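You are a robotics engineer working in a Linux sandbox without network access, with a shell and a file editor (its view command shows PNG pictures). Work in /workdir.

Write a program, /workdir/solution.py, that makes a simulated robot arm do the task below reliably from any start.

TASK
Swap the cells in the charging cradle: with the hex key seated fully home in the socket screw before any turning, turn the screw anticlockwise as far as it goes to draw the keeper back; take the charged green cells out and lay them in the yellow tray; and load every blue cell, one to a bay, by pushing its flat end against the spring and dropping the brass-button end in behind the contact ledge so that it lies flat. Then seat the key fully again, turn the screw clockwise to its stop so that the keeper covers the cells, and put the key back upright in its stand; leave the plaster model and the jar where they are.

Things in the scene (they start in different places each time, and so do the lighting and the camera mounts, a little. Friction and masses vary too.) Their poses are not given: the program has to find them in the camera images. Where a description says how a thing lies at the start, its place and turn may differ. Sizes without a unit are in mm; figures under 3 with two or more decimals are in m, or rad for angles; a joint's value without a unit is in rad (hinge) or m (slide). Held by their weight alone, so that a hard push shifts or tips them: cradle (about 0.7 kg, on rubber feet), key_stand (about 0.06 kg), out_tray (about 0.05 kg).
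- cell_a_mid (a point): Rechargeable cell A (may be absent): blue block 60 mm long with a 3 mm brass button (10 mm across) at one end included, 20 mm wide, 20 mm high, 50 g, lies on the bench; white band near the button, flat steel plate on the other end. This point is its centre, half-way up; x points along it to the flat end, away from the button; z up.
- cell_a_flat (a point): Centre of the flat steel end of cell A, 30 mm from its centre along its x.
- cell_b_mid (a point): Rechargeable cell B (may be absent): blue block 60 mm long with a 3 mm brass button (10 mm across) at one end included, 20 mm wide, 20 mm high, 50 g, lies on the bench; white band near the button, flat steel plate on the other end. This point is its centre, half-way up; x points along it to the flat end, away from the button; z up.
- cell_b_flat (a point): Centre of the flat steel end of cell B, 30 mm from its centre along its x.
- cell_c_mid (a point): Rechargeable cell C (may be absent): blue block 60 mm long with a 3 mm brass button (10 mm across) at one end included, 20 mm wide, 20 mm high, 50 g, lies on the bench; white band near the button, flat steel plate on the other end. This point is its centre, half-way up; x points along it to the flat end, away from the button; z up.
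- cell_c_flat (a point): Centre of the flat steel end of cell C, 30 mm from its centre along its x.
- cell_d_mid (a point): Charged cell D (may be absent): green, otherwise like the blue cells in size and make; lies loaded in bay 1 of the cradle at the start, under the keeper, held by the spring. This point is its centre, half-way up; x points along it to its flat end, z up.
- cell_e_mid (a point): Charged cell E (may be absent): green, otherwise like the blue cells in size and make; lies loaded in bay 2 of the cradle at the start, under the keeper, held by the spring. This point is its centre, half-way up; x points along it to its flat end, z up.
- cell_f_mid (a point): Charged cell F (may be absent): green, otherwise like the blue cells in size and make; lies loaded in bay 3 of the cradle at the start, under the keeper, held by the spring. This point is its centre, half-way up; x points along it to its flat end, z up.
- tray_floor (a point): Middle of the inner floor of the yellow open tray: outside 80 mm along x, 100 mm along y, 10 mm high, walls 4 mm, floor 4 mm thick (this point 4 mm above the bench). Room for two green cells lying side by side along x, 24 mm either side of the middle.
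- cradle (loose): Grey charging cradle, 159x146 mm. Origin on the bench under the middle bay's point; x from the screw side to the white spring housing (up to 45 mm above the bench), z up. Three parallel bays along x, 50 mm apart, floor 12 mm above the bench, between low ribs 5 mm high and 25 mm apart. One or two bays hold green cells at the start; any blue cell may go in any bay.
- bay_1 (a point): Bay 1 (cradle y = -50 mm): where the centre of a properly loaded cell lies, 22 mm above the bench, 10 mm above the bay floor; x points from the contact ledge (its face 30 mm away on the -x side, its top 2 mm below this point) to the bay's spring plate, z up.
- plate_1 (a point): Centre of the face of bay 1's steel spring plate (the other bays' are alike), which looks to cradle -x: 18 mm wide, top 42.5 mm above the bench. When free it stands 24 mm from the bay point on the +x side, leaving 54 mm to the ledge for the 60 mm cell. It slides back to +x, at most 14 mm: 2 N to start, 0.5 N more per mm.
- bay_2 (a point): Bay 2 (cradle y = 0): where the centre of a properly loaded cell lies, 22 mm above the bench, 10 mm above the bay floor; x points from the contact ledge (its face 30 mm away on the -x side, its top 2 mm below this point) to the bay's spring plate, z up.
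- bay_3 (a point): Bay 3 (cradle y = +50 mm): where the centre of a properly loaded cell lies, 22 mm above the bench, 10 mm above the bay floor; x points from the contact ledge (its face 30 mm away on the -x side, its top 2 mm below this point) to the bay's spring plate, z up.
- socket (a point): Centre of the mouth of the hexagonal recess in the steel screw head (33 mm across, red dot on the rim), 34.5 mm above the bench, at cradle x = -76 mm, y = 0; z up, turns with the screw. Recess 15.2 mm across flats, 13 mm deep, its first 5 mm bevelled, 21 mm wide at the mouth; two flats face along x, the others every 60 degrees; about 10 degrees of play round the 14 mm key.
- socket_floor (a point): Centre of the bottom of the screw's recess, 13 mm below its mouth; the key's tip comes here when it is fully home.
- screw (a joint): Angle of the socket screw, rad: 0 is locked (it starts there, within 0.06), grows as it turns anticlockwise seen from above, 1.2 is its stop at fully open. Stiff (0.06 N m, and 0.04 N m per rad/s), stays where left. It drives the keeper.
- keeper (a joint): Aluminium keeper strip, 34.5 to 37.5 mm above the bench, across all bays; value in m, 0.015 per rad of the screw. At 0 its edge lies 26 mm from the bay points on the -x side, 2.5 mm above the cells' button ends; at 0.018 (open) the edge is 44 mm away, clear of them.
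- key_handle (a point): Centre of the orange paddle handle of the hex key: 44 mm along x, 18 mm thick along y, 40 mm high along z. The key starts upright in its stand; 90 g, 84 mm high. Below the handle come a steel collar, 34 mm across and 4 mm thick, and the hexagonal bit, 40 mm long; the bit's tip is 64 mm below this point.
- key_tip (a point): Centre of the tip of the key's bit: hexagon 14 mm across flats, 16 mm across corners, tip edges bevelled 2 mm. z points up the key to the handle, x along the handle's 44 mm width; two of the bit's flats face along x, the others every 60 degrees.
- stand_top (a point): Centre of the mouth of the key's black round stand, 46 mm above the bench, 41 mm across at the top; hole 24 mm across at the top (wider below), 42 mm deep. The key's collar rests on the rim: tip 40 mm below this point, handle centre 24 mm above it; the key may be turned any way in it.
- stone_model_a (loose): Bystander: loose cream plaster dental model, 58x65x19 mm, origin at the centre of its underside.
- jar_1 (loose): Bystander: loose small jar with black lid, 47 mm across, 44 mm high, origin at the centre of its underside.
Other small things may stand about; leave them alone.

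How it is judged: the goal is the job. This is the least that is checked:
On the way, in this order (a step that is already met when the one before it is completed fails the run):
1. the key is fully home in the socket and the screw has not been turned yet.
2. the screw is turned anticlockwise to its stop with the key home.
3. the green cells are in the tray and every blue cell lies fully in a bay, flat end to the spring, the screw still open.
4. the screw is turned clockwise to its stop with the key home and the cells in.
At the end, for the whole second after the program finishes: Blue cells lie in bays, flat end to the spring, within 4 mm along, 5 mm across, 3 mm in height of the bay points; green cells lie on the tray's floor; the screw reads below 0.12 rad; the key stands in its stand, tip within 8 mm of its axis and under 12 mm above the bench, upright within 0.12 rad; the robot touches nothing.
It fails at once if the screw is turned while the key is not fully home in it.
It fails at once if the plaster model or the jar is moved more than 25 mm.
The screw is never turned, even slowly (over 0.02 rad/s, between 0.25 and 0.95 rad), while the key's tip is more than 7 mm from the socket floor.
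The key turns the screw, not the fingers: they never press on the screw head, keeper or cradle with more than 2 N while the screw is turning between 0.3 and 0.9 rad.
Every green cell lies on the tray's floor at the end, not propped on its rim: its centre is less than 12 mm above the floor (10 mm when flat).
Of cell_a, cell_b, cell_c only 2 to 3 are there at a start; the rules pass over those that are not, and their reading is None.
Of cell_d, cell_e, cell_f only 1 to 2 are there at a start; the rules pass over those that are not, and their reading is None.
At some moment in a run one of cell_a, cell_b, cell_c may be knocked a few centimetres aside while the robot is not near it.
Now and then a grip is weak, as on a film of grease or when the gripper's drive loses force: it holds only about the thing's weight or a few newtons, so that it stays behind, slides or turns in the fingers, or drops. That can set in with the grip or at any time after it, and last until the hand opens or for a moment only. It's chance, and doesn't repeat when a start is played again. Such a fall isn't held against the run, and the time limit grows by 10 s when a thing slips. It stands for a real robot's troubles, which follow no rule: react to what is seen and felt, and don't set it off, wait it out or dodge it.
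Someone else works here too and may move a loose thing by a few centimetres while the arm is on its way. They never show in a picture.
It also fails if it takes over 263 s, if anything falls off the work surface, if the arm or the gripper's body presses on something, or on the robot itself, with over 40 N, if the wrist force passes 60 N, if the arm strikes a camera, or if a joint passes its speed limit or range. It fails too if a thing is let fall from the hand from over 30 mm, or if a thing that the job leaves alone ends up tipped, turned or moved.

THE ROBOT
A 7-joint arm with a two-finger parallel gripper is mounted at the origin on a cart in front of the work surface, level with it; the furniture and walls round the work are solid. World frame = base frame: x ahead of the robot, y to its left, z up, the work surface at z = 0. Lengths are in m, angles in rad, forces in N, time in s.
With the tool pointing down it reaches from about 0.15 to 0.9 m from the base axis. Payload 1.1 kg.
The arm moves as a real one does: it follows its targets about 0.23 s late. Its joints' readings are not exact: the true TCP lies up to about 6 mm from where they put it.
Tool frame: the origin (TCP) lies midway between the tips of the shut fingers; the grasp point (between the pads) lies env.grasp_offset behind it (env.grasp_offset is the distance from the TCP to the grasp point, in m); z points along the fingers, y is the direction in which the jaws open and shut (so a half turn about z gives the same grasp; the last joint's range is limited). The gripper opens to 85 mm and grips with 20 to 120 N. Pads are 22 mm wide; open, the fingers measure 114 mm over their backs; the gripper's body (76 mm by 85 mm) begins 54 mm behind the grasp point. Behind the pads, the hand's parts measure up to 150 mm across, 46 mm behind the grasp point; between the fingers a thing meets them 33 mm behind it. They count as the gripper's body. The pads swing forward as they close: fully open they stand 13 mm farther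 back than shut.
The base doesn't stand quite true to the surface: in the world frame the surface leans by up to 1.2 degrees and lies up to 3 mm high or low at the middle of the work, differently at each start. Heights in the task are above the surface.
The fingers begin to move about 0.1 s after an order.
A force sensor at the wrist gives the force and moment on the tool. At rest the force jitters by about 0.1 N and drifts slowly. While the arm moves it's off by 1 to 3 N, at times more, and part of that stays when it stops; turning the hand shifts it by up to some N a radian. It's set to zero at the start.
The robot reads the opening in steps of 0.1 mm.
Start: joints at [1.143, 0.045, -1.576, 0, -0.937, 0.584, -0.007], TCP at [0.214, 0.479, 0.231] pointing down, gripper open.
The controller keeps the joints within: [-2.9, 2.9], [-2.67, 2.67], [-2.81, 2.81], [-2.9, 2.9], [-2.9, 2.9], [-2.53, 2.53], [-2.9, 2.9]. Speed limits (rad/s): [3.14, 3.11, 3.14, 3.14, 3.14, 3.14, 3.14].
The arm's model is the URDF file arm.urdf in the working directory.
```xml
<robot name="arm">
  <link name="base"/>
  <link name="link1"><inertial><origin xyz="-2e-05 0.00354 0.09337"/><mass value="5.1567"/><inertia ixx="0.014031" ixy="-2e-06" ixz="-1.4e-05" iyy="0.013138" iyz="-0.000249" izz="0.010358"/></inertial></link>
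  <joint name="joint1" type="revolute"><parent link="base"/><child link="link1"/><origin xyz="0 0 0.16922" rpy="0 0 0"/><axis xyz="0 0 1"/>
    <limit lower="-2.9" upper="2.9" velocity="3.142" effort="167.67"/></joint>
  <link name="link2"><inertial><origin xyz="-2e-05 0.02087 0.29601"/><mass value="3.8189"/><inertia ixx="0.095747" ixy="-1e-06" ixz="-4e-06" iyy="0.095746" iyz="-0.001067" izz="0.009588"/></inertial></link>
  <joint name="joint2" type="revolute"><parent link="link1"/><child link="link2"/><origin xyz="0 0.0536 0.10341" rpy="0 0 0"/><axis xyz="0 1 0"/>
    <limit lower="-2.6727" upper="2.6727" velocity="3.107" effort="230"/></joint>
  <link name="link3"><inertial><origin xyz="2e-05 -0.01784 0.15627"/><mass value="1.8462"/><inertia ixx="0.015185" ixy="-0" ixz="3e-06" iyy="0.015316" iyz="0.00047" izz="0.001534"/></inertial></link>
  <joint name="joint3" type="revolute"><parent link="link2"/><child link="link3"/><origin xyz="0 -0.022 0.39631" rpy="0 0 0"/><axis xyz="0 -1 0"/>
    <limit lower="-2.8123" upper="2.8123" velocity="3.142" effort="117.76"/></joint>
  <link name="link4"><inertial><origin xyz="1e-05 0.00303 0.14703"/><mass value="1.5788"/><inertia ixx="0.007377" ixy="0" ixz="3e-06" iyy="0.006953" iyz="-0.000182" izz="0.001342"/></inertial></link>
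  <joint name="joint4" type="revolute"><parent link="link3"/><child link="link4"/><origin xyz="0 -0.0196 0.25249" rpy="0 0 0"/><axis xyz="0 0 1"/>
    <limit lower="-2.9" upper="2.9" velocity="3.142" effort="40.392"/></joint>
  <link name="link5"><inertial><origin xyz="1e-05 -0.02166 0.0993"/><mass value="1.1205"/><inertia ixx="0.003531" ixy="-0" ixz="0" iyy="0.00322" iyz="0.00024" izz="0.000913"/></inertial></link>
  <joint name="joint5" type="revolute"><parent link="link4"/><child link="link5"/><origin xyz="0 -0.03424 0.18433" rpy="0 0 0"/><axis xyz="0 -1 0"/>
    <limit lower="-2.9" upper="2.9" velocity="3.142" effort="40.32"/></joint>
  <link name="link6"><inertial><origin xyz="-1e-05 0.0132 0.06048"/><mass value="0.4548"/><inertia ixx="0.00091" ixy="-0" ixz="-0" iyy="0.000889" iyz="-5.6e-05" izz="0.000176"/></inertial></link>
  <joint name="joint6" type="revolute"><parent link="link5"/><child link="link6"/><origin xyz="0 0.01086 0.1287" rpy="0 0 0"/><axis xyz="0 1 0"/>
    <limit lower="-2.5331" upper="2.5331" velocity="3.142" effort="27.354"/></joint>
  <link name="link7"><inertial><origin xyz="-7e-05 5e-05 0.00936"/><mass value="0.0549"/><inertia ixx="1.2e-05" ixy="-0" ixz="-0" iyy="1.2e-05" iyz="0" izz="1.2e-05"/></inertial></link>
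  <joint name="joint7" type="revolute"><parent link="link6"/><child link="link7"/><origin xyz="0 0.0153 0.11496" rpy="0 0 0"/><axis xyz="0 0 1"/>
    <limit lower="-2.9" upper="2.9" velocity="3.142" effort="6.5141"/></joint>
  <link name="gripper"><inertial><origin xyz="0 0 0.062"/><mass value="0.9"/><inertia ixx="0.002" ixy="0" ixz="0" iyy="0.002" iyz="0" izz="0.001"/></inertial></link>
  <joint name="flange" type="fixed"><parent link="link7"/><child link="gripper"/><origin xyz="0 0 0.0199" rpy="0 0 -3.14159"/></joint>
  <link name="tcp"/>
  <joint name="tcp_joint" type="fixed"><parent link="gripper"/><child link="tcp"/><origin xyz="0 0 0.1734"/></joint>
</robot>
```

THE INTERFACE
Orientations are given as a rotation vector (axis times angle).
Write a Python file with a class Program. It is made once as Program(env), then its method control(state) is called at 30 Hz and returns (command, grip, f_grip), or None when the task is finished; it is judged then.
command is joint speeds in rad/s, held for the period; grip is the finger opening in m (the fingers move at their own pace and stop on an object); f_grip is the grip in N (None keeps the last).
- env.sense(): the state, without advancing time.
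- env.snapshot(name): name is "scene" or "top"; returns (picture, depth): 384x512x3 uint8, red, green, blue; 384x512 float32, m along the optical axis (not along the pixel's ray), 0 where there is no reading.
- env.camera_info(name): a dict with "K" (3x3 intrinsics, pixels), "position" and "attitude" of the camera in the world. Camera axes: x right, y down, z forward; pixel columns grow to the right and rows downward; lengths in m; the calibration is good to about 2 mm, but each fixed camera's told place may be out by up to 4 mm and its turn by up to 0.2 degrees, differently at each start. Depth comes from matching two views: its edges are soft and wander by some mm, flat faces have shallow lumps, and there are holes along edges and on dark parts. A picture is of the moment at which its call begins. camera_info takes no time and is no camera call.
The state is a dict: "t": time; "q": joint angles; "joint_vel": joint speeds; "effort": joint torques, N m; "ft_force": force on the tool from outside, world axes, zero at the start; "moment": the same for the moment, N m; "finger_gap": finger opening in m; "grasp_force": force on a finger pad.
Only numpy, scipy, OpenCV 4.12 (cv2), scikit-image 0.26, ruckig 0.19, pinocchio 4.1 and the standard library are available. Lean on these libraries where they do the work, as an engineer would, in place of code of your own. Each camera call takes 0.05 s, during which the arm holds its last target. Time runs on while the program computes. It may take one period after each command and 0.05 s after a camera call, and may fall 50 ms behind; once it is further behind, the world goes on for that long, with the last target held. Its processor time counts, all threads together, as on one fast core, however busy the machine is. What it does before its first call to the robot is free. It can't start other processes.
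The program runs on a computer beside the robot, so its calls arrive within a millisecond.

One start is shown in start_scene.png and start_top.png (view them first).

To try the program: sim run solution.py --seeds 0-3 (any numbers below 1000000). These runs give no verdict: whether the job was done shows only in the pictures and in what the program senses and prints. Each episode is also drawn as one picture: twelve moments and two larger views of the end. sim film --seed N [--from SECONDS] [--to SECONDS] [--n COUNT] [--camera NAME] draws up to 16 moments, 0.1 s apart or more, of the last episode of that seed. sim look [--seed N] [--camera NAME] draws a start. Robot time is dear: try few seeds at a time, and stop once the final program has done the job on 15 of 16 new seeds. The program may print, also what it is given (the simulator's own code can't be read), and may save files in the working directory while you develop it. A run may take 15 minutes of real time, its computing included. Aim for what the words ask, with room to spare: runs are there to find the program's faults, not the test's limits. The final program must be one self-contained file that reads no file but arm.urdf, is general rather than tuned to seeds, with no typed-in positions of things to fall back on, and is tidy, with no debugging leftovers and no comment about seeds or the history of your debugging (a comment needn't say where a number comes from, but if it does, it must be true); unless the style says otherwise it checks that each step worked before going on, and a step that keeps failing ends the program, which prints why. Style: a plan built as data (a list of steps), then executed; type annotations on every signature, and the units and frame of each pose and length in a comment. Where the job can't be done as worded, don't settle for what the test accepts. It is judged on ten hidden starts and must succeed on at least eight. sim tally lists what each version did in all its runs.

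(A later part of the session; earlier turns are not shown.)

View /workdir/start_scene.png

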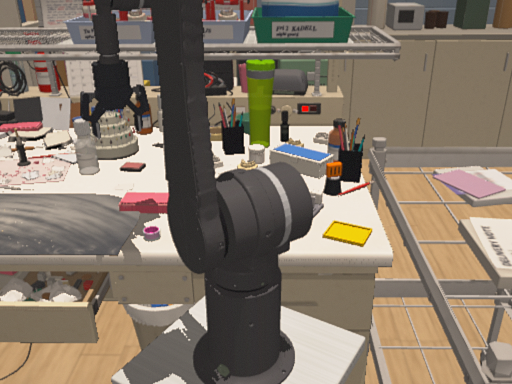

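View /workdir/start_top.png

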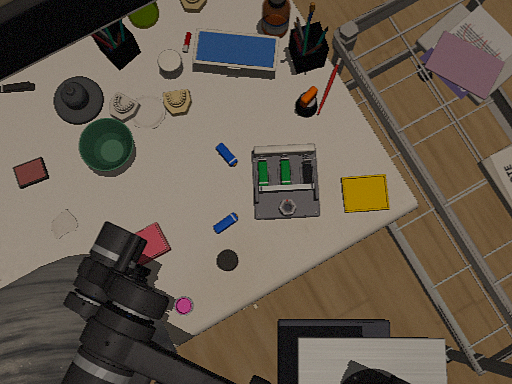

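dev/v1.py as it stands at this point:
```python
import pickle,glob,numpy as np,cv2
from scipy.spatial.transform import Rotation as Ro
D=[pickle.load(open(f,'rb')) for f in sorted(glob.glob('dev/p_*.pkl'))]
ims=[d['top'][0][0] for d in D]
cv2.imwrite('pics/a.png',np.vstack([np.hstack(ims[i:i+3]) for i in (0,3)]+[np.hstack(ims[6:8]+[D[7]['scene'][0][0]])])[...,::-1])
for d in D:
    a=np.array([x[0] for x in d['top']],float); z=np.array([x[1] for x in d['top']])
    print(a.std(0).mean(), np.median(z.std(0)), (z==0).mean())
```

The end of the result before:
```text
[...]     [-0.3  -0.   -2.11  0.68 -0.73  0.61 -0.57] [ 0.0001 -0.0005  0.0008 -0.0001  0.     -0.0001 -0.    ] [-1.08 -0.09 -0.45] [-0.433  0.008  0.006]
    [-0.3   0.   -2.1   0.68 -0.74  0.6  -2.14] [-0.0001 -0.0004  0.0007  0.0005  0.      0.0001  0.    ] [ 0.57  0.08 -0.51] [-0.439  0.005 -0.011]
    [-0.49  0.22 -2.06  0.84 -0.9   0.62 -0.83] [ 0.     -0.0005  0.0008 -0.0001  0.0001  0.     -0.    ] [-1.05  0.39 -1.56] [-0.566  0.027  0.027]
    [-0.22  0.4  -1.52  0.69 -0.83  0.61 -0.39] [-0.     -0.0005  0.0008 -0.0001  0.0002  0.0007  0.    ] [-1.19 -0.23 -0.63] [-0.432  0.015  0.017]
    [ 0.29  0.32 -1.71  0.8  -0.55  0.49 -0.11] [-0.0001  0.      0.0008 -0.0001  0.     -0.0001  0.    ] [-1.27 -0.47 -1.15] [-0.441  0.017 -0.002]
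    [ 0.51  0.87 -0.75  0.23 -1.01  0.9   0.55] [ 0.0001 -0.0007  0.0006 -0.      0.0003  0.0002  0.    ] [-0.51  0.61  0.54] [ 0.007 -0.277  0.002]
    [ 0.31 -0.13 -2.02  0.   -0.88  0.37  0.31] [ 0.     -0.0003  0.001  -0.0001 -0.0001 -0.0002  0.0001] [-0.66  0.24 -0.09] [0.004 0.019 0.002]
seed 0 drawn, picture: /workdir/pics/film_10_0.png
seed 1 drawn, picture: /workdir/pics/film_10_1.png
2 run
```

```bash
cd /workdir; cat > dev/v3.py <<'E'
import pickle,glob,numpy as np,cv2
from scipy.spatial.transform import Rotation as Ro
np.set_printoptions(precision=4,suppress=True,linewidth=160)
D=[pickle.load(open(f,'rb')) for f in sorted(glob.glob('dev/e1_*.pkl'))]
d=D[0]
ims=[p['top'] for p in d['pics'][1:]]
cv2.imwrite('pics/a.png',cv2.convertScaleAbs(np.vstack([np.hstack(ims[i:i+3]) for i in (0,3,6)])[...,::-1],alpha=1.3))
out=[]
for d in D:
  I=d['info'];K=I['K'];R=Ro.from_rotvec(I['attitude']).as_matrix()
  for p in [d['pics'][i] for i in (3,4,5,6,7)]:
    c=K@R.T@(p['fk'][0]-I['position']);u,v=c[:2]/c[2]
    M=np.array([[6,0,120-6*u],[0,6,190-6*v]])
    o=cv2.warpAffine(cv2.convertScaleAbs(p['top'][...,::-1],alpha=1.6),M,(380,380),flags=cv2.INTER_CUBIC); cv2.circle(o,(120,190),3,(0,0,255),-1); out.append(o)
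cv2.imwrite('pics/b.png',np.vstack([np.hstack(out[:5]),np.hstack(out[5:])]))
L=D[0]['log']
print('move'); 
for l in L[84:170:3]: print(round(l['t'],3),l['x'][:3],l['p'],l['ft_force'].round(2),l['moment'].round(3))
T=[l for l in L if l['tag']=='touch']
for i,l in enumerate(T):
    if i%4==0 or -135<i-len(T)<-105: print(round(l['t'],3),l['x'][:3]*1e3,l['p']*1e3,l['ft_force'].round(2),l['moment'].round(3))
for l in L[-92::2]: print(round(l['t'],3),l['grip'],l['finger_gap'],round(l['grasp_force'],1),end=' | ')
E
python dev/v3.py
```

View /workdir/pics/a.png

View /workdir/pics/b.png

View /workdir/pics/film_10_1.png

```text
move
3.233 [0.2511 0.2001 0.1498] [0.2504 0.2003 0.1506] [ 1.01 -1.06 -0.72] [-0.043 -0.037 -0.028]
3.333 [0.2553 0.2004 0.1491] [0.2508 0.2004 0.1505] [ 0.97 -1.01 -0.58] [-0.029 -0.027 -0.017]
3.433 [0.2642 0.2009 0.1476] [0.2528 0.2006 0.1509] [ 0.53 -0.91  0.51] [-0.045 -0.004 -0.007]
3.533 [0.2782 0.2019 0.1453] [0.2565 0.2001 0.1492] [ 0.94 -0.68 -1.13] [-0.033  0.012 -0.011]
3.633 [0.2975 0.2032 0.1421] [0.2647 0.2003 0.1468] [-0.38 -1.57 -1.84] [-0.063 -0.011 -0.016]
3.733 [0.3214 0.2048 0.1381] [0.2788 0.2018 0.1451] [ 0.55 -1.06 -0.06] [-0.023 -0.009 -0.016]
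3.833 [0.3491 0.2066 0.1335] [0.297  0.2033 0.1423] [ 1.39 -1.48  0.6 ] [-0.036  0.019  0.002]
3.933 [0.3792 0.2086 0.1285] [0.3195 0.2049 0.1388] [-0.48 -0.26 -1.34] [-0.026  0.003 -0.004]
4.033 [0.4104 0.2107 0.1233] [0.3457 0.2068 0.1347] [-0.36 -0.62  0.93] [-0.043 -0.008 -0.011]
4.133 [0.4411 0.2127 0.1182] [0.3744 0.2088 0.1301] [ 0.95 -4.43 -0.52] [-0.064 -0.025 -0.014]
4.233 [0.4697 0.2146 0.1134] [0.4043 0.2108 0.1252] [ 0.84 -2.64  0.64] [-0.055 -0.04  -0.009]
4.333 [0.495  0.2163 0.1092] [0.434  0.2126 0.1201] [ 0.31 -1.06 -0.1 ] [-0.026 -0.04   0.005]
4.433 [0.5159 0.2177 0.1057] [0.4621 0.2143 0.1151] [ 0.23 -0.79 -0.24] [-0.027 -0.07  -0.004]
4.533 [0.5318 0.2188 0.103 ] [0.4872 0.2157 0.1106] [ 2.09  0.35 -1.06] [-0.039 -0.054 -0.003]
4.633 [0.5423 0.2195 0.1013] [0.5084 0.2169 0.1067] [ 2.22 -0.66 -0.62] [-0.046 -0.054  0.004]
4.733 [0.5479 0.2199 0.1003] [0.5248 0.2178 0.1035] [ 2.06 -1.68  0.57] [-0.034 -0.074 -0.015]
4.833 [0.5499 0.22   0.1   ] [0.5362 0.2184 0.1014] [ 1.49 -1.21 -0.78] [-0.032 -0.068 -0.01 ]
4.933 [0.55 0.22 0.1 ] [0.5436 0.2192 0.1008] [ 1.86 -0.11 -0.12] [-0.021 -0.055 -0.013]
5.033 [0.55 0.22 0.1 ] [0.5479 0.22   0.101 ] [ 1.3  -1.24 -0.43] [-0.049 -0.039 -0.003]
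5.133 [0.55 0.22 0.1 ] [0.5494 0.2203 0.1012] [ 0.58 -1.32 -0.36] [-0.048 -0.029 -0.009]
5.233 [0.55 0.22 0.1 ] [0.5496 0.2202 0.1012] [ 0.88 -1.43  0.17] [-0.032 -0.023 -0.005]
5.333 [0.55 0.22 0.1 ] [0.5498 0.2202 0.1011] [ 0.78 -1.26 -0.17] [-0.039 -0.019 -0.004]
5.433 [0.55 0.22 0.1 ] [0.5501 0.2202 0.1009] [ 0.81 -1.07 -0.19] [-0.045 -0.026 -0.004]
5.533 [0.55 0.22 0.1 ] [0.5503 0.2202 0.1008] [ 0.9  -1.33 -0.25] [-0.038 -0.027 -0.027]
5.633 [0.55 0.22 0.1 ] [0.5503 0.2202 0.1008] [ 0.67 -1.16 -0.03] [-0.048 -0.02  -0.013]
5.733 [0.55 0.22 0.1 ] [0.5504 0.2202 0.1007] [ 0.99 -1.31  0.26] [-0.047 -0.021 -0.019]
6.033 [0.55 0.22 0.1 ] [0.5505 0.2202 0.1007] [ 0.97 -1.17 -0.14] [-0.045 -0.027 -0.011]
6.133 [0.5495 0.2197 0.1   ] [0.5505 0.2202 0.1007] [ 0.77 -1.21 -0.11] [-0.048 -0.026 -0.012]
6.233 [0.5477 0.2184 0.1   ] [0.5505 0.2198 0.1006] [ 0.62 -1.32  0.01] [-0.036 -0.018 -0.02 ]
28.333 [390.     130.      19.7333] [390.6589 130.1798  20.5755] [ 0.81 -0.82 -0.08] [-0.039 -0.022 -0.002]
28.467 [390.     130.      18.6667] [390.7204 130.1983  20.3319] [ 0.78 -0.94 -0.02] [-0.055 -0.013 -0.006]
28.6 [390.  130.   17.6] [390.4005 130.097   19.1677] [ 1.28 -0.95 -0.54] [-0.039 -0.039 -0.003]
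28.733 [390.     130.      16.5333] [390.0107 129.9679  17.7148] [ 1.07 -0.5  -0.24] [-0.026 -0.048 -0.01 ]
28.867 [390.     130.      15.4667] [389.8293 129.9144  16.3988] [ 0.74 -0.5  -0.03] [-0.019 -0.034 -0.011]
29.0 [390.  130.   14.4] [389.9311 129.9461  15.5277] [ 1.42 -0.98  0.27] [-0.03  -0.026 -0.014]
29.133 [390.     130.      13.3333] [390.3385 130.0773  15.0764] [ 1.1  -1.14  0.27] [-0.037 -0.038 -0.008]
29.267 [390.     130.      12.2667] [390.5499 130.144   14.3564] [ 1.04 -1.23  0.04] [-0.055 -0.027 -0.015]
29.4 [390.  130.   11.2] [390.6702 130.1855  13.5234] [ 0.82 -1.21  0.01] [-0.025 -0.042 -0.009]
29.533 [390.     130.      10.1333] [390.8791 130.2539  12.7982] [ 0.76 -0.56 -0.58] [-0.04  -0.02  -0.016]
29.667 [390.     130.       9.0667] [391.1353 130.3347  12.1455] [ 0.99 -1.   -0.62] [-0.044 -0.035 -0.009]
29.8 [390. 130.   8.] [391.4223 130.4305  11.5515] [ 0.84 -0.68 -0.09] [-0.026 -0.037 -0.003]
29.933 [390.     130.       6.9333] [391.482  130.4448  10.5148] [ 1.05 -0.53 -0.08] [-0.014 -0.037 -0.   ]
30.067 [390.     130.       5.8667] [391.0356 130.3015   8.7951] [ 1.22 -1.23 -0.01] [-0.031 -0.026 -0.016]
30.133 [390.     130.       5.3333] [390.884  130.2526   8.0155] [ 0.72 -0.99  0.23] [-0.035 -0.046 -0.01 ]
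30.167 [390.     130.       5.0667] [390.8259 130.2348   7.6518] [ 1.48 -1.1   0.18] [-0.025 -0.03  -0.025]
30.2 [390.  130.    4.8] [390.787  130.2208   7.3141] [ 1.11 -1.06  0.01] [-0.025 -0.046 -0.014]
30.233 [390.     130.       4.5333] [390.7587 130.2122   6.9939] [ 1.1  -0.95 -0.25] [-0.03  -0.028 -0.014]
30.267 [390.     130.       4.2667] [390.7394 130.2074   6.6845] [ 1.35 -0.61  0.1 ] [-0.023 -0.057 -0.009]
30.3 [390. 130.   4.] [390.7208 130.2002   6.3817] [ 1.44 -0.95 -0.08] [-0.034 -0.032 -0.014]
30.333 [390.     130.       3.7333] [390.7089 130.1975   6.0916] [ 1.05 -1.01  0.22] [-0.029 -0.042 -0.028]
30.367 [390.     130.       3.4667] [390.6998 130.196    5.8085] [ 1.29 -0.95 -0.1 ] [-0.039 -0.052 -0.026]
30.4 [390.  130.    3.2] [390.6909 130.1878   5.5227] [ 1.52 -0.9  -0.08] [-0.03  -0.044 -0.01 ]
30.433 [390.     130.       2.9333] [390.6864 130.1927   5.2487] [ 1.38 -1.6  -0.11] [-0.035 -0.055 -0.009]
30.467 [390.     130.       2.6667] [390.6802 130.1907   4.9748] [ 1.52 -0.97 -0.2 ] [-0.028 -0.035 -0.024]
30.5 [390.  130.    2.4] [390.6775 130.1856   4.7004] [ 1.51 -0.88 -0.09] [-0.04  -0.061 -0.027]
30.533 [390.     130.       2.1333] [390.7043 130.1941   4.4736] [ 0.83 -1.3   3.66] [-0.029  0.043  0.   ]
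30.567 [390.     130.       1.8667] [390.7364 130.2099   4.3567] [-0.1  -1.57  6.04] [-0.034  0.179  0.004]
30.6 [390.     130.       1.8667] [390.7735 130.2194   4.293 ] [-0.5  -1.72  7.8 ] [-0.04   0.294  0.01 ]
30.633 [390.     130.       1.8667] [390.7981 130.2307   4.2233] [-1.45 -1.88  9.31] [-0.038  0.395  0.002]
30.667 [390.     130.       1.8667] [390.8181 130.2372   4.1529] [-1.73 -1.78 11.18] [-0.039  0.472  0.01 ]
30.7 [390.     130.       1.8667] [390.8286 130.2432   4.0973] [-2.21 -1.64 12.36] [-0.035  0.557  0.022]
30.733 [390.     130.       1.8667] [390.847  130.2465   4.0615] [-2.51 -1.87 13.37] [-0.046  0.624  0.008]
30.767 [390.     130.       1.8667] [390.8536 130.2498   4.0329] [-2.87 -1.93 14.06] [-0.053  0.662  0.029]
30.8 [390.     130.       1.8667] [390.866  130.2542   4.0124] [-2.98 -1.95 14.31] [-0.052  0.688  0.029]
30.833 [390.     130.       1.8667] [390.8686 130.2538   3.9924] [-2.87 -1.88 14.96] [-0.052  0.723  0.032]
30.867 [390.     130.       1.8667] [390.8766 130.2574   3.982 ] [-3.15 -2.02 15.55] [-0.057  0.738  0.047]
30.9 [390.     130.       1.8667] [390.8852 130.2615   3.9747] [-3.23 -2.05 15.59] [-0.059  0.756  0.036]
30.933 [390.     130.       1.8667] [390.8834 130.2615   3.9671] [-3.26 -2.08 15.71] [-0.063  0.765  0.032]
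30.967 [390.     130.       1.8667] [390.8878 130.2619   3.9628] [-3.33 -2.01 15.71] [-0.065  0.772  0.038]
31.0 [390.     130.       1.8667] [390.8869 130.2628   3.9584] [-3.51 -2.23 16.05] [-0.089  0.784  0.028]
31.033 [390.     130.       1.8667] [390.8868 130.2641   3.9549] [-3.68 -2.15 16.04] [-0.054  0.805  0.025]
31.067 [390.     130.       1.8667] [390.8931 130.2633   3.953 ] [-3.36 -2.1  16.16] [-0.083  0.813  0.048]
31.133 [390.     130.       1.8667] [390.8921 130.2615   3.952 ] [-3.68 -2.18 16.11] [-0.089  0.805  0.037]
31.267 [390.     130.       1.8667] [390.8926 130.2647   3.9484] [-3.43 -2.23 16.16] [-0.077  0.815  0.039]
31.4 [390.     130.       1.8667] [390.8914 130.2656   3.9494] [-3.52 -2.12 16.26] [-0.069  0.806  0.048]
31.533 [390.     130.       1.8667] [390.8871 130.2616   3.944 ] [-3.4  -2.18 16.21] [-0.063  0.818  0.051]
31.667 [390.     130.       2.0167] [390.8982 130.2669   3.9466] [-3.77 -2.19 16.21] [-0.077  0.839  0.037]
31.8 [390.     130.       2.2167] [390.8836 130.2627   3.9312] [-3.45 -2.3  16.78] [-0.063  0.807  0.044]
31.933 [390.     130.       2.4167] [390.8825 130.2617   3.9145] [-3.46 -2.02 17.02] [-0.053  0.779  0.035]
32.067 [390.     130.       2.6167] [390.8672 130.2544   3.902 ] [-3.2  -2.   17.38] [-0.04   0.763  0.041]
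32.2 [390.     130.       2.8167] [390.8655 130.2546   3.8979] [-3.08 -2.01 17.66] [-0.04   0.744  0.032]
32.333 [390.     130.       3.0167] [390.8497 130.2518   3.8909] [-3.05 -1.92 17.76] [-0.04   0.721  0.02 ]
32.467 [390.     130.       3.2167] [390.8416 130.2466   3.8939] [-2.87 -2.06 17.7 ] [-0.005  0.689  0.049]
32.6 [390.     130.       3.4167] [390.8305 130.2417   3.9015] [-2.77 -1.84 17.62] [-0.01   0.66   0.033]
32.733 [390.     130.       3.6167] [390.8185 130.2406   3.9103] [-2.52 -1.96 17.19] [0.009 0.614 0.021]
32.867 [390.     130.       3.8167] [390.8061 130.2365   3.9226] [-1.97 -1.74 17.07] [-0.002  0.568  0.012]
33.0 [390.     130.       4.0167] [390.7969 130.2285   3.9383] [-2.04 -1.74 16.81] [0.008 0.522 0.022]
33.133 [390.     130.       4.2167] [390.7804 130.2259   3.952 ] [-1.62 -1.53 16.05] [0.019 0.485 0.021]
33.267 [390.     130.       4.4167] [390.7624 130.2215   3.9619] [-1.38 -1.73 15.77] [0.036 0.44  0.021]
33.4 [390.     130.       4.6167] [390.746  130.2139   4.0681] [-0.75 -1.2  13.37] [ 0.043  0.313 -0.002]
33.533 [390.     130.       4.8167] [390.722  130.2051   4.1194] [-0.44 -1.35 12.07] [ 0.047  0.242 -0.008]
33.667 [390.     130.       5.0167] [390.7079 130.202    4.1721] [-0.04 -1.36 10.86] [0.035 0.193 0.021]
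33.8 [390.     130.       5.2167] [390.7024 130.1982   4.2238] [ 0.25 -1.17  9.44] [0.019 0.157 0.012]
33.933 [390.     130.       5.4167] [390.6997 130.197    4.2792] [-0.04 -1.16  8.25] [0.018 0.125 0.011]
34.067 [390.     130.       5.6167] [390.6739 130.1866   4.3374] [ 0.46 -1.11  6.7 ] [ 0.038  0.043 -0.006]
34.2 [390.     130.       5.8167] [390.6738 130.1893   4.412 ] [ 0.79 -0.99  5.24] [ 0.016  0.036 -0.012]
34.333 [390.     130.       6.0167] [390.6217 130.1686   4.5552] [ 1.73 -0.72  1.86] [ 0.006 -0.132 -0.007]
34.467 [390.     130.       6.2167] [390.4774 130.1233   5.0218] [ 1.34 -1.16 -0.13] [-0.038 -0.016 -0.028]
36.033 0.0 0.0 0.0 | 36.1 0.085 0.0 0.0 | 36.167 0.085 0.0 0.0 | 36.233 0.085 0.008322 0.0 | 36.3 0.085 0.01825 0.0 | 36.367 0.085 0.028324 0.0 | 36.433 0.085 0.038252 0.0 | 36.5 0.085 0.04818 0.0 | 36.567 0.085 0.058108 0.0 | 36.633 0.085 0.067598 0.0 | 36.7 0.085 0.076796 0.0 | 36.767 0.085 0.084388 0.0 | 36.833 0.085 0.08497199999999999 0.0 | 36.9 0.085 0.08497199999999999 0.0 | 36.967 0.085 0.08497199999999999 0.0 | 37.033 0.085 0.08497199999999999 0.0 | 37.1 0.034 0.08497199999999999 0.0 | 37.167 0.034 0.08497199999999999 0.0 | 37.233 0.034 0.077234 0.0 | 37.3 0.034 0.06818199999999999 0.0 | 37.367 0.034 0.058546 0.0 | 37.433 0.034 0.048618 0.0 | 37.5 0.034 0.038252 0.0 | 37.567 0.034 0.034018 0.0 | 37.633 0.034 0.034018 0.0 | 37.7 0.034 0.034018 0.0 | 37.767 0.034 0.034018 0.0 | 37.833 0.034 0.034018 0.0 | 37.9 0.034 0.034018 0.0 | 37.967 0.034 0.034018 0.0 | 38.033 0.034 0.034018 0.0 | 38.1 0.02 0.034018 0.0 | 38.167 0.02 0.034018 0.0 | 38.233 0.02 0.025696 0.0 | 38.3 0.02 0.020148 0.0 | 38.367 0.02 0.020002 0.0 | 38.433 0.02 0.020002 0.0 | 38.5 0.02 0.020002 0.0 | 38.567 0.02 0.020002 0.0 | 38.633 0.02 0.020002 0.0 | 38.7 0.02 0.020002 0.0 | 38.767 0.02 0.020002 0.0 | 38.833 0.02 0.020002 0.0 | 38.9 0.02 0.020002 0.0 | 38.967 0.02 0.020002 0.0 | 39.033 0.02 0.020002 0.0 |
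```

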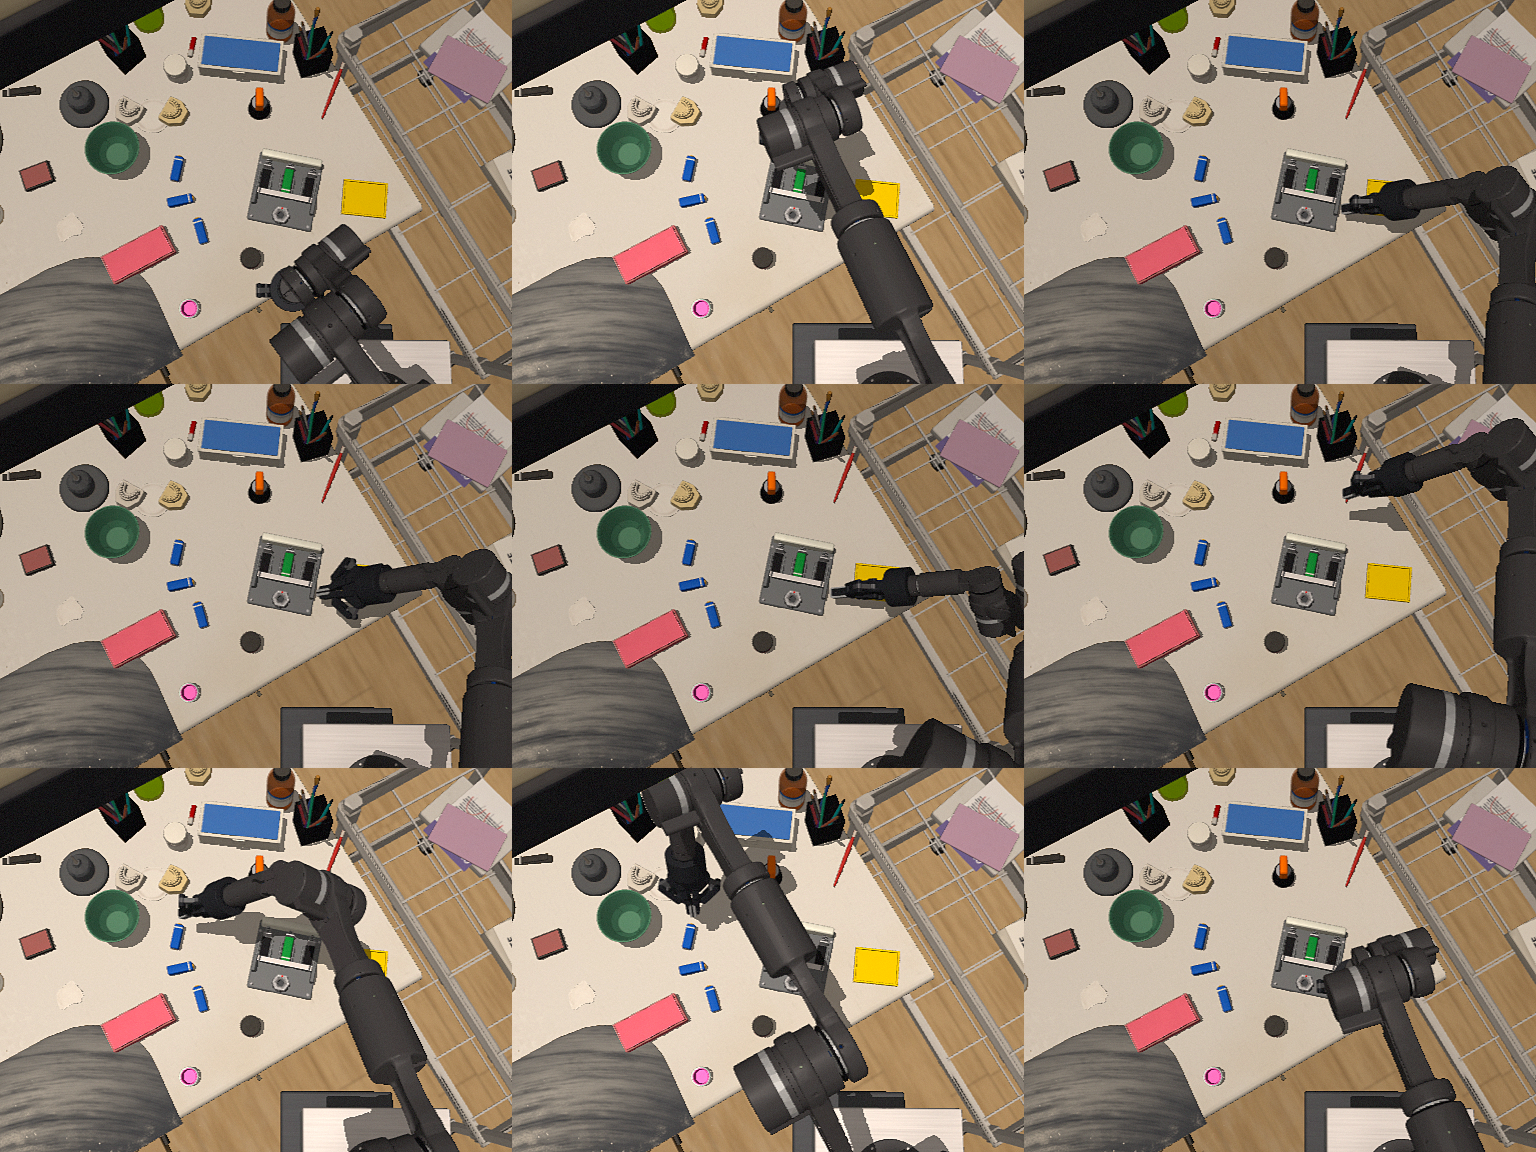

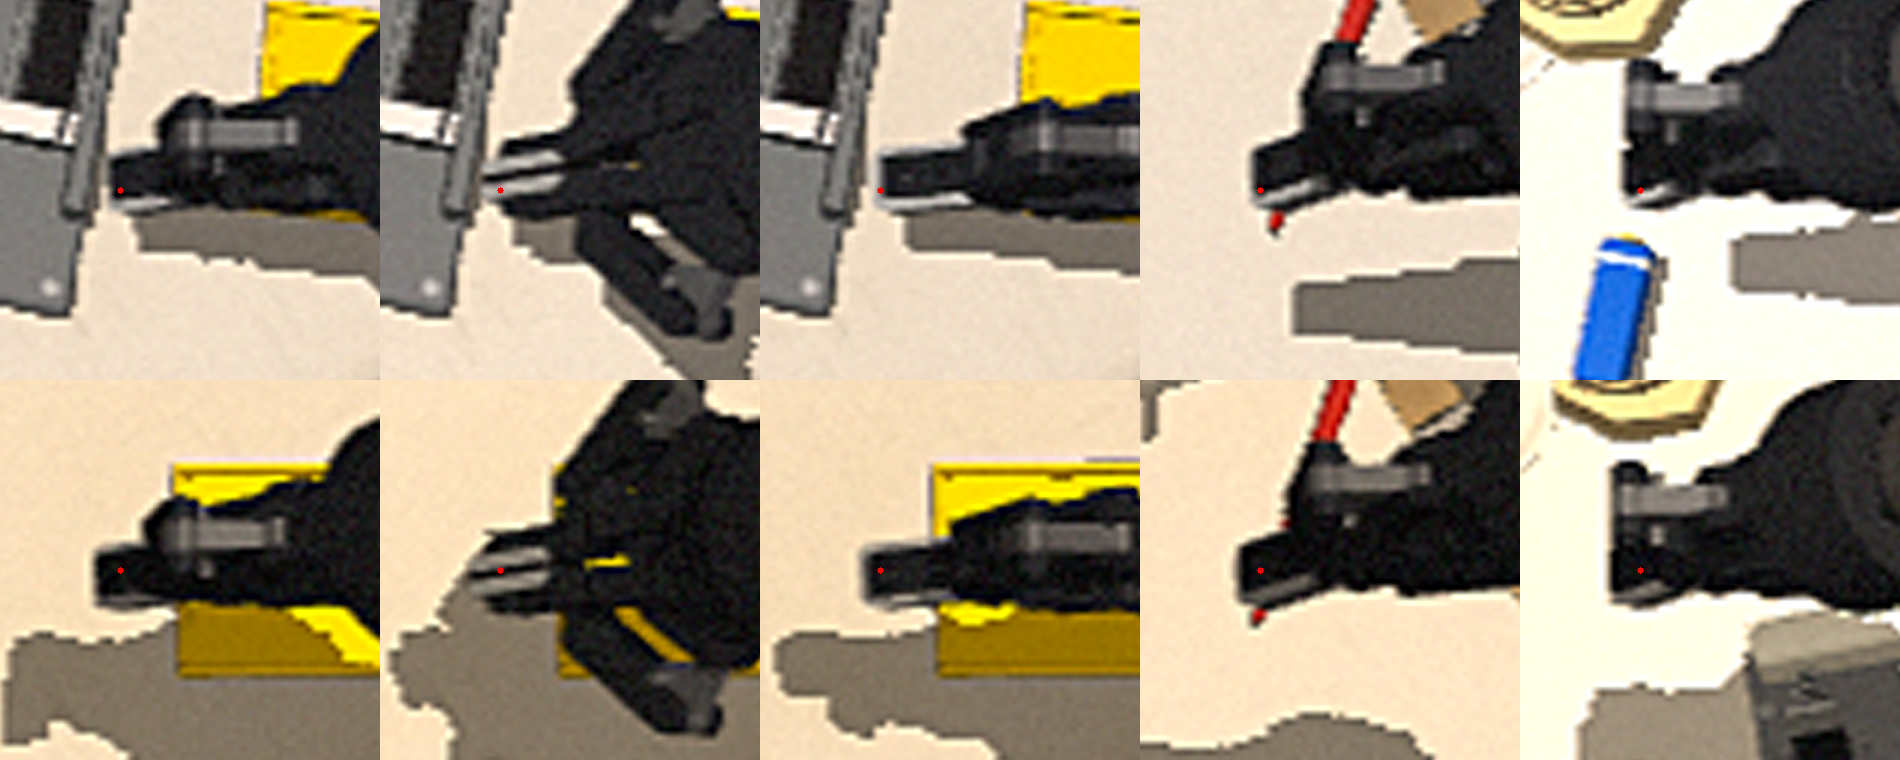

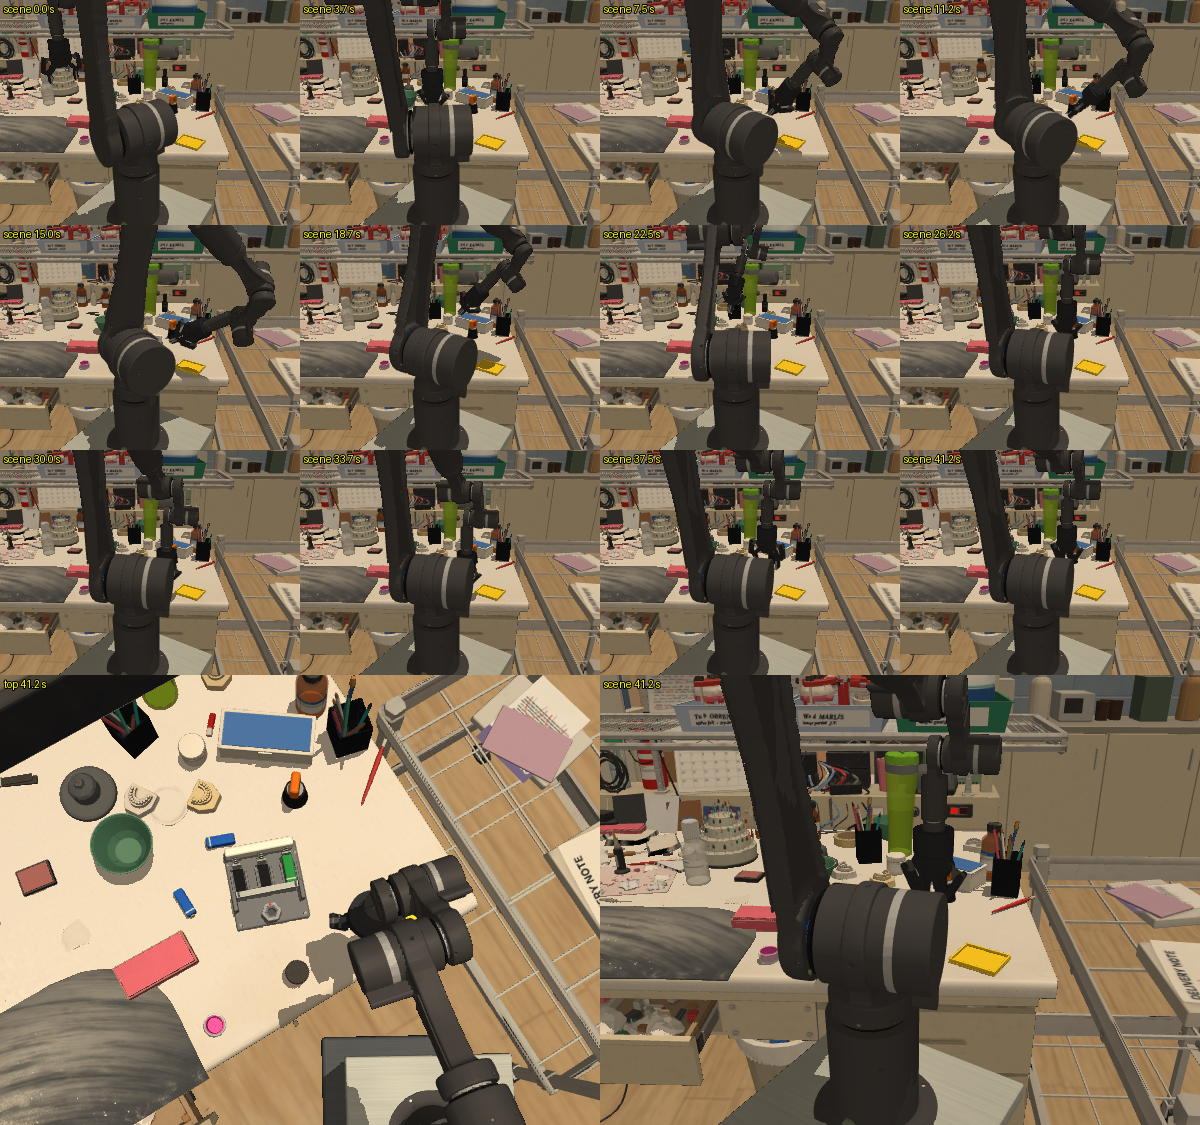

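```bash
cd /workdir; cat > dev/v4.py <<'E'
import pickle,glob,numpy as np,cv2
from scipy.spatial.transform import Rotation as Ro
np.set_printoptions(precision=4,suppress=True,linewidth=160)
D=[pickle.load(open(f,'rb')) for f in sorted(glob.glob('dev/p_*.pkl'))]
acc={}
for d in D:
    a=np.array([x[0] for x in d['top']],np.float32).mean(0)
    I=d['top_info'];K=I['K'];R=Ro.from_rotvec(I['attitude']).as_matrix();C=I['position']
    v,u=np.mgrid[:384,:512]
    ray=np.stack([(u-K[0,2])/K[0,0],(v-K[1,2])/K[1,1],np.ones_like(u)],-1)@R.T
    res=[]
    for x in d['top'][:3]:
        z=x[1];P=ray*z[...,None]+C
        m=(z>0)&(abs(P[...,2])<.03)&(np.hypot(P[...,0],P[...,1])<.9)
        w=np.median(a[m],0); m&=abs(a/w-1).max(-1)<.15; m=cv2.erode(m.astype('u1'),np.ones((5,5)))>0
        Q=P[m];A=np.c_[Q[:,0]-.5,Q[:,1]-.25,np.ones(len(Q))];c=np.linalg.lstsq(A,Q[:,2],rcond=None)[0]
        res.append(c)
    print(C,np.array(res).ravel(),w,(Q[:,2]-A@c).std(),m.sum())
    n=a/w
    def rect(x0,y0,yaw,h,S,s):
        j,i=np.mgrid[:S,:S]; X=(S/2-j)*s;Y=(S/2-i)*s
        P=np.stack([x0+X*np.cos(yaw)-Y*np.sin(yaw),y0+X*np.sin(yaw)+Y*np.cos(yaw),0*X+h],-1)
        p=(P-C)@R@K.T;p=(p[...,:2]/p[...,2:]).astype('f4')
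        return cv2.remap(n,p,None,cv2.INTER_CUBIC)
    def back(px,h):
        r=R@np.linalg.inv(K)@[*px,1];return C+r*(h-C[2])/r[2]
    red=(n[...,0]-n[...,1:].max(-1)*1.5).clip(0); red[:150]=0;red[240:]=0;red[:,:200]=0;red[:,320:]=0; red[red<.15]=0
    dot=back([(red*u).sum()/red.sum(),(red*v).sum()/red.sum()],.0345)
    im=rect(dot[0]+.062,dot[1],0,.0345,480,.0005)
    g=cv2.GaussianBlur(im.mean(-1),(0,0),3);gx=cv2.Sobel(g,-1,1,0);gy=cv2.Sobel(g,-1,0,1);zc=((gx+1j*gy)**4/(abs(gx+1j*gy)**2+1e-9)).sum();yaw=-np.angle(zc)/4
    o=dot[:2]+.0625*np.array([np.cos(yaw),np.sin(yaw)]); print('   ',o,yaw)
    for h in (.012,.0345): acc.setdefault(h,[]).append(rect(o[0]-.015,o[1],yaw,h,900,.0002))
out=[]
for h in acc:
    im=(np.median(acc[h],0)*230).clip(0,255).astype('u1')[...,::-1].copy()
    for k in range(-100,90,10):
        y=int(450-(k+15)*5);cv2.line(im,(0,y),(900 if k%20==0 and 0 else 30,y),(0,0,255));cv2.putText(im,str(k),(32,y+4),0,.4,(255,0,0))
        x=450-k*5;cv2.line(im,(x,0),(x,30),(0,0,255));cv2.putText(im,str(k),(x-8,42),0,.4,(255,0,0))
    out.append(im)
cv2.imwrite('pics/a.png',np.hstack(out))
E
python dev/v4.py
```

View /workdir/pics/a.png

View /workdir/pics/look_1.png

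```text
[0.195  0.2411 1.3729] [ 0.0173  0.0046 -0.002   0.0189  0.0047 -0.0021  0.0192  0.0047 -0.0019] [154.1667 142.8333 132.3333] 0.004050136477916452 38452
    [0.5564 0.2458] 0.022164835
[0.2206 0.2524 1.3641] [-0.0026  0.0101  0.0055  0.0013  0.0102  0.0055 -0.0008  0.0105  0.0059] [153.1667 141.8333 128.1667] 0.004056153074314339 37228
    [0.4975 0.1936] -0.18378377
[0.2449 0.2576 1.362 ] [-0.0174  0.0028 -0.0062 -0.0165  0.0018 -0.0063 -0.0153  0.0028 -0.0062] [150.1667 135.     113.3333] 0.0038758869116562638 39905
    [0.5013 0.3138] 0.17120518
[0.202  0.2304 1.3833] [ 0.0024  0.0162 -0.0067  0.0019  0.0163 -0.007   0.0023  0.0155 -0.0066] [158.6667 145.     128.6667] 0.004133580184811476 36291
    [0.4954 0.1847] -0.13077673
[0.2401 0.2594 1.3615] [-0.0126 -0.0027  0.0027 -0.0128 -0.0024  0.0027 -0.0135 -0.0021  0.0025] [145.     144.6667 147.8333] 0.003963585042063521 41367
    [0.4852 0.1996] -0.12484165
[0.2264 0.2311 1.3905] [-0.0131  0.0012  0.0064 -0.013   0.0023  0.0064 -0.0136  0.0016  0.0067] [127.8333 123.8333 125.8333] 0.00410274970198648 41738
    [0.4765 0.1913] -0.02809384
[0.1984 0.2314 1.3844] [-0.0008  0.017   0.0012 -0.0018  0.0175  0.0011 -0.0023  0.0171  0.0013] [140.6667 140.5    145.5   ] 0.004171545546516642 38590
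    [0.4805 0.1841] -0.07751118
[0.2115 0.2441 1.3537] [0.0099 0.0171 0.0025 0.0101 0.0184 0.0025 0.0091 0.0192 0.0024] [129.5    126.5    123.3333] 0.0038696940458113798 40387
    [0.5253 0.2379] -0.101974405
```

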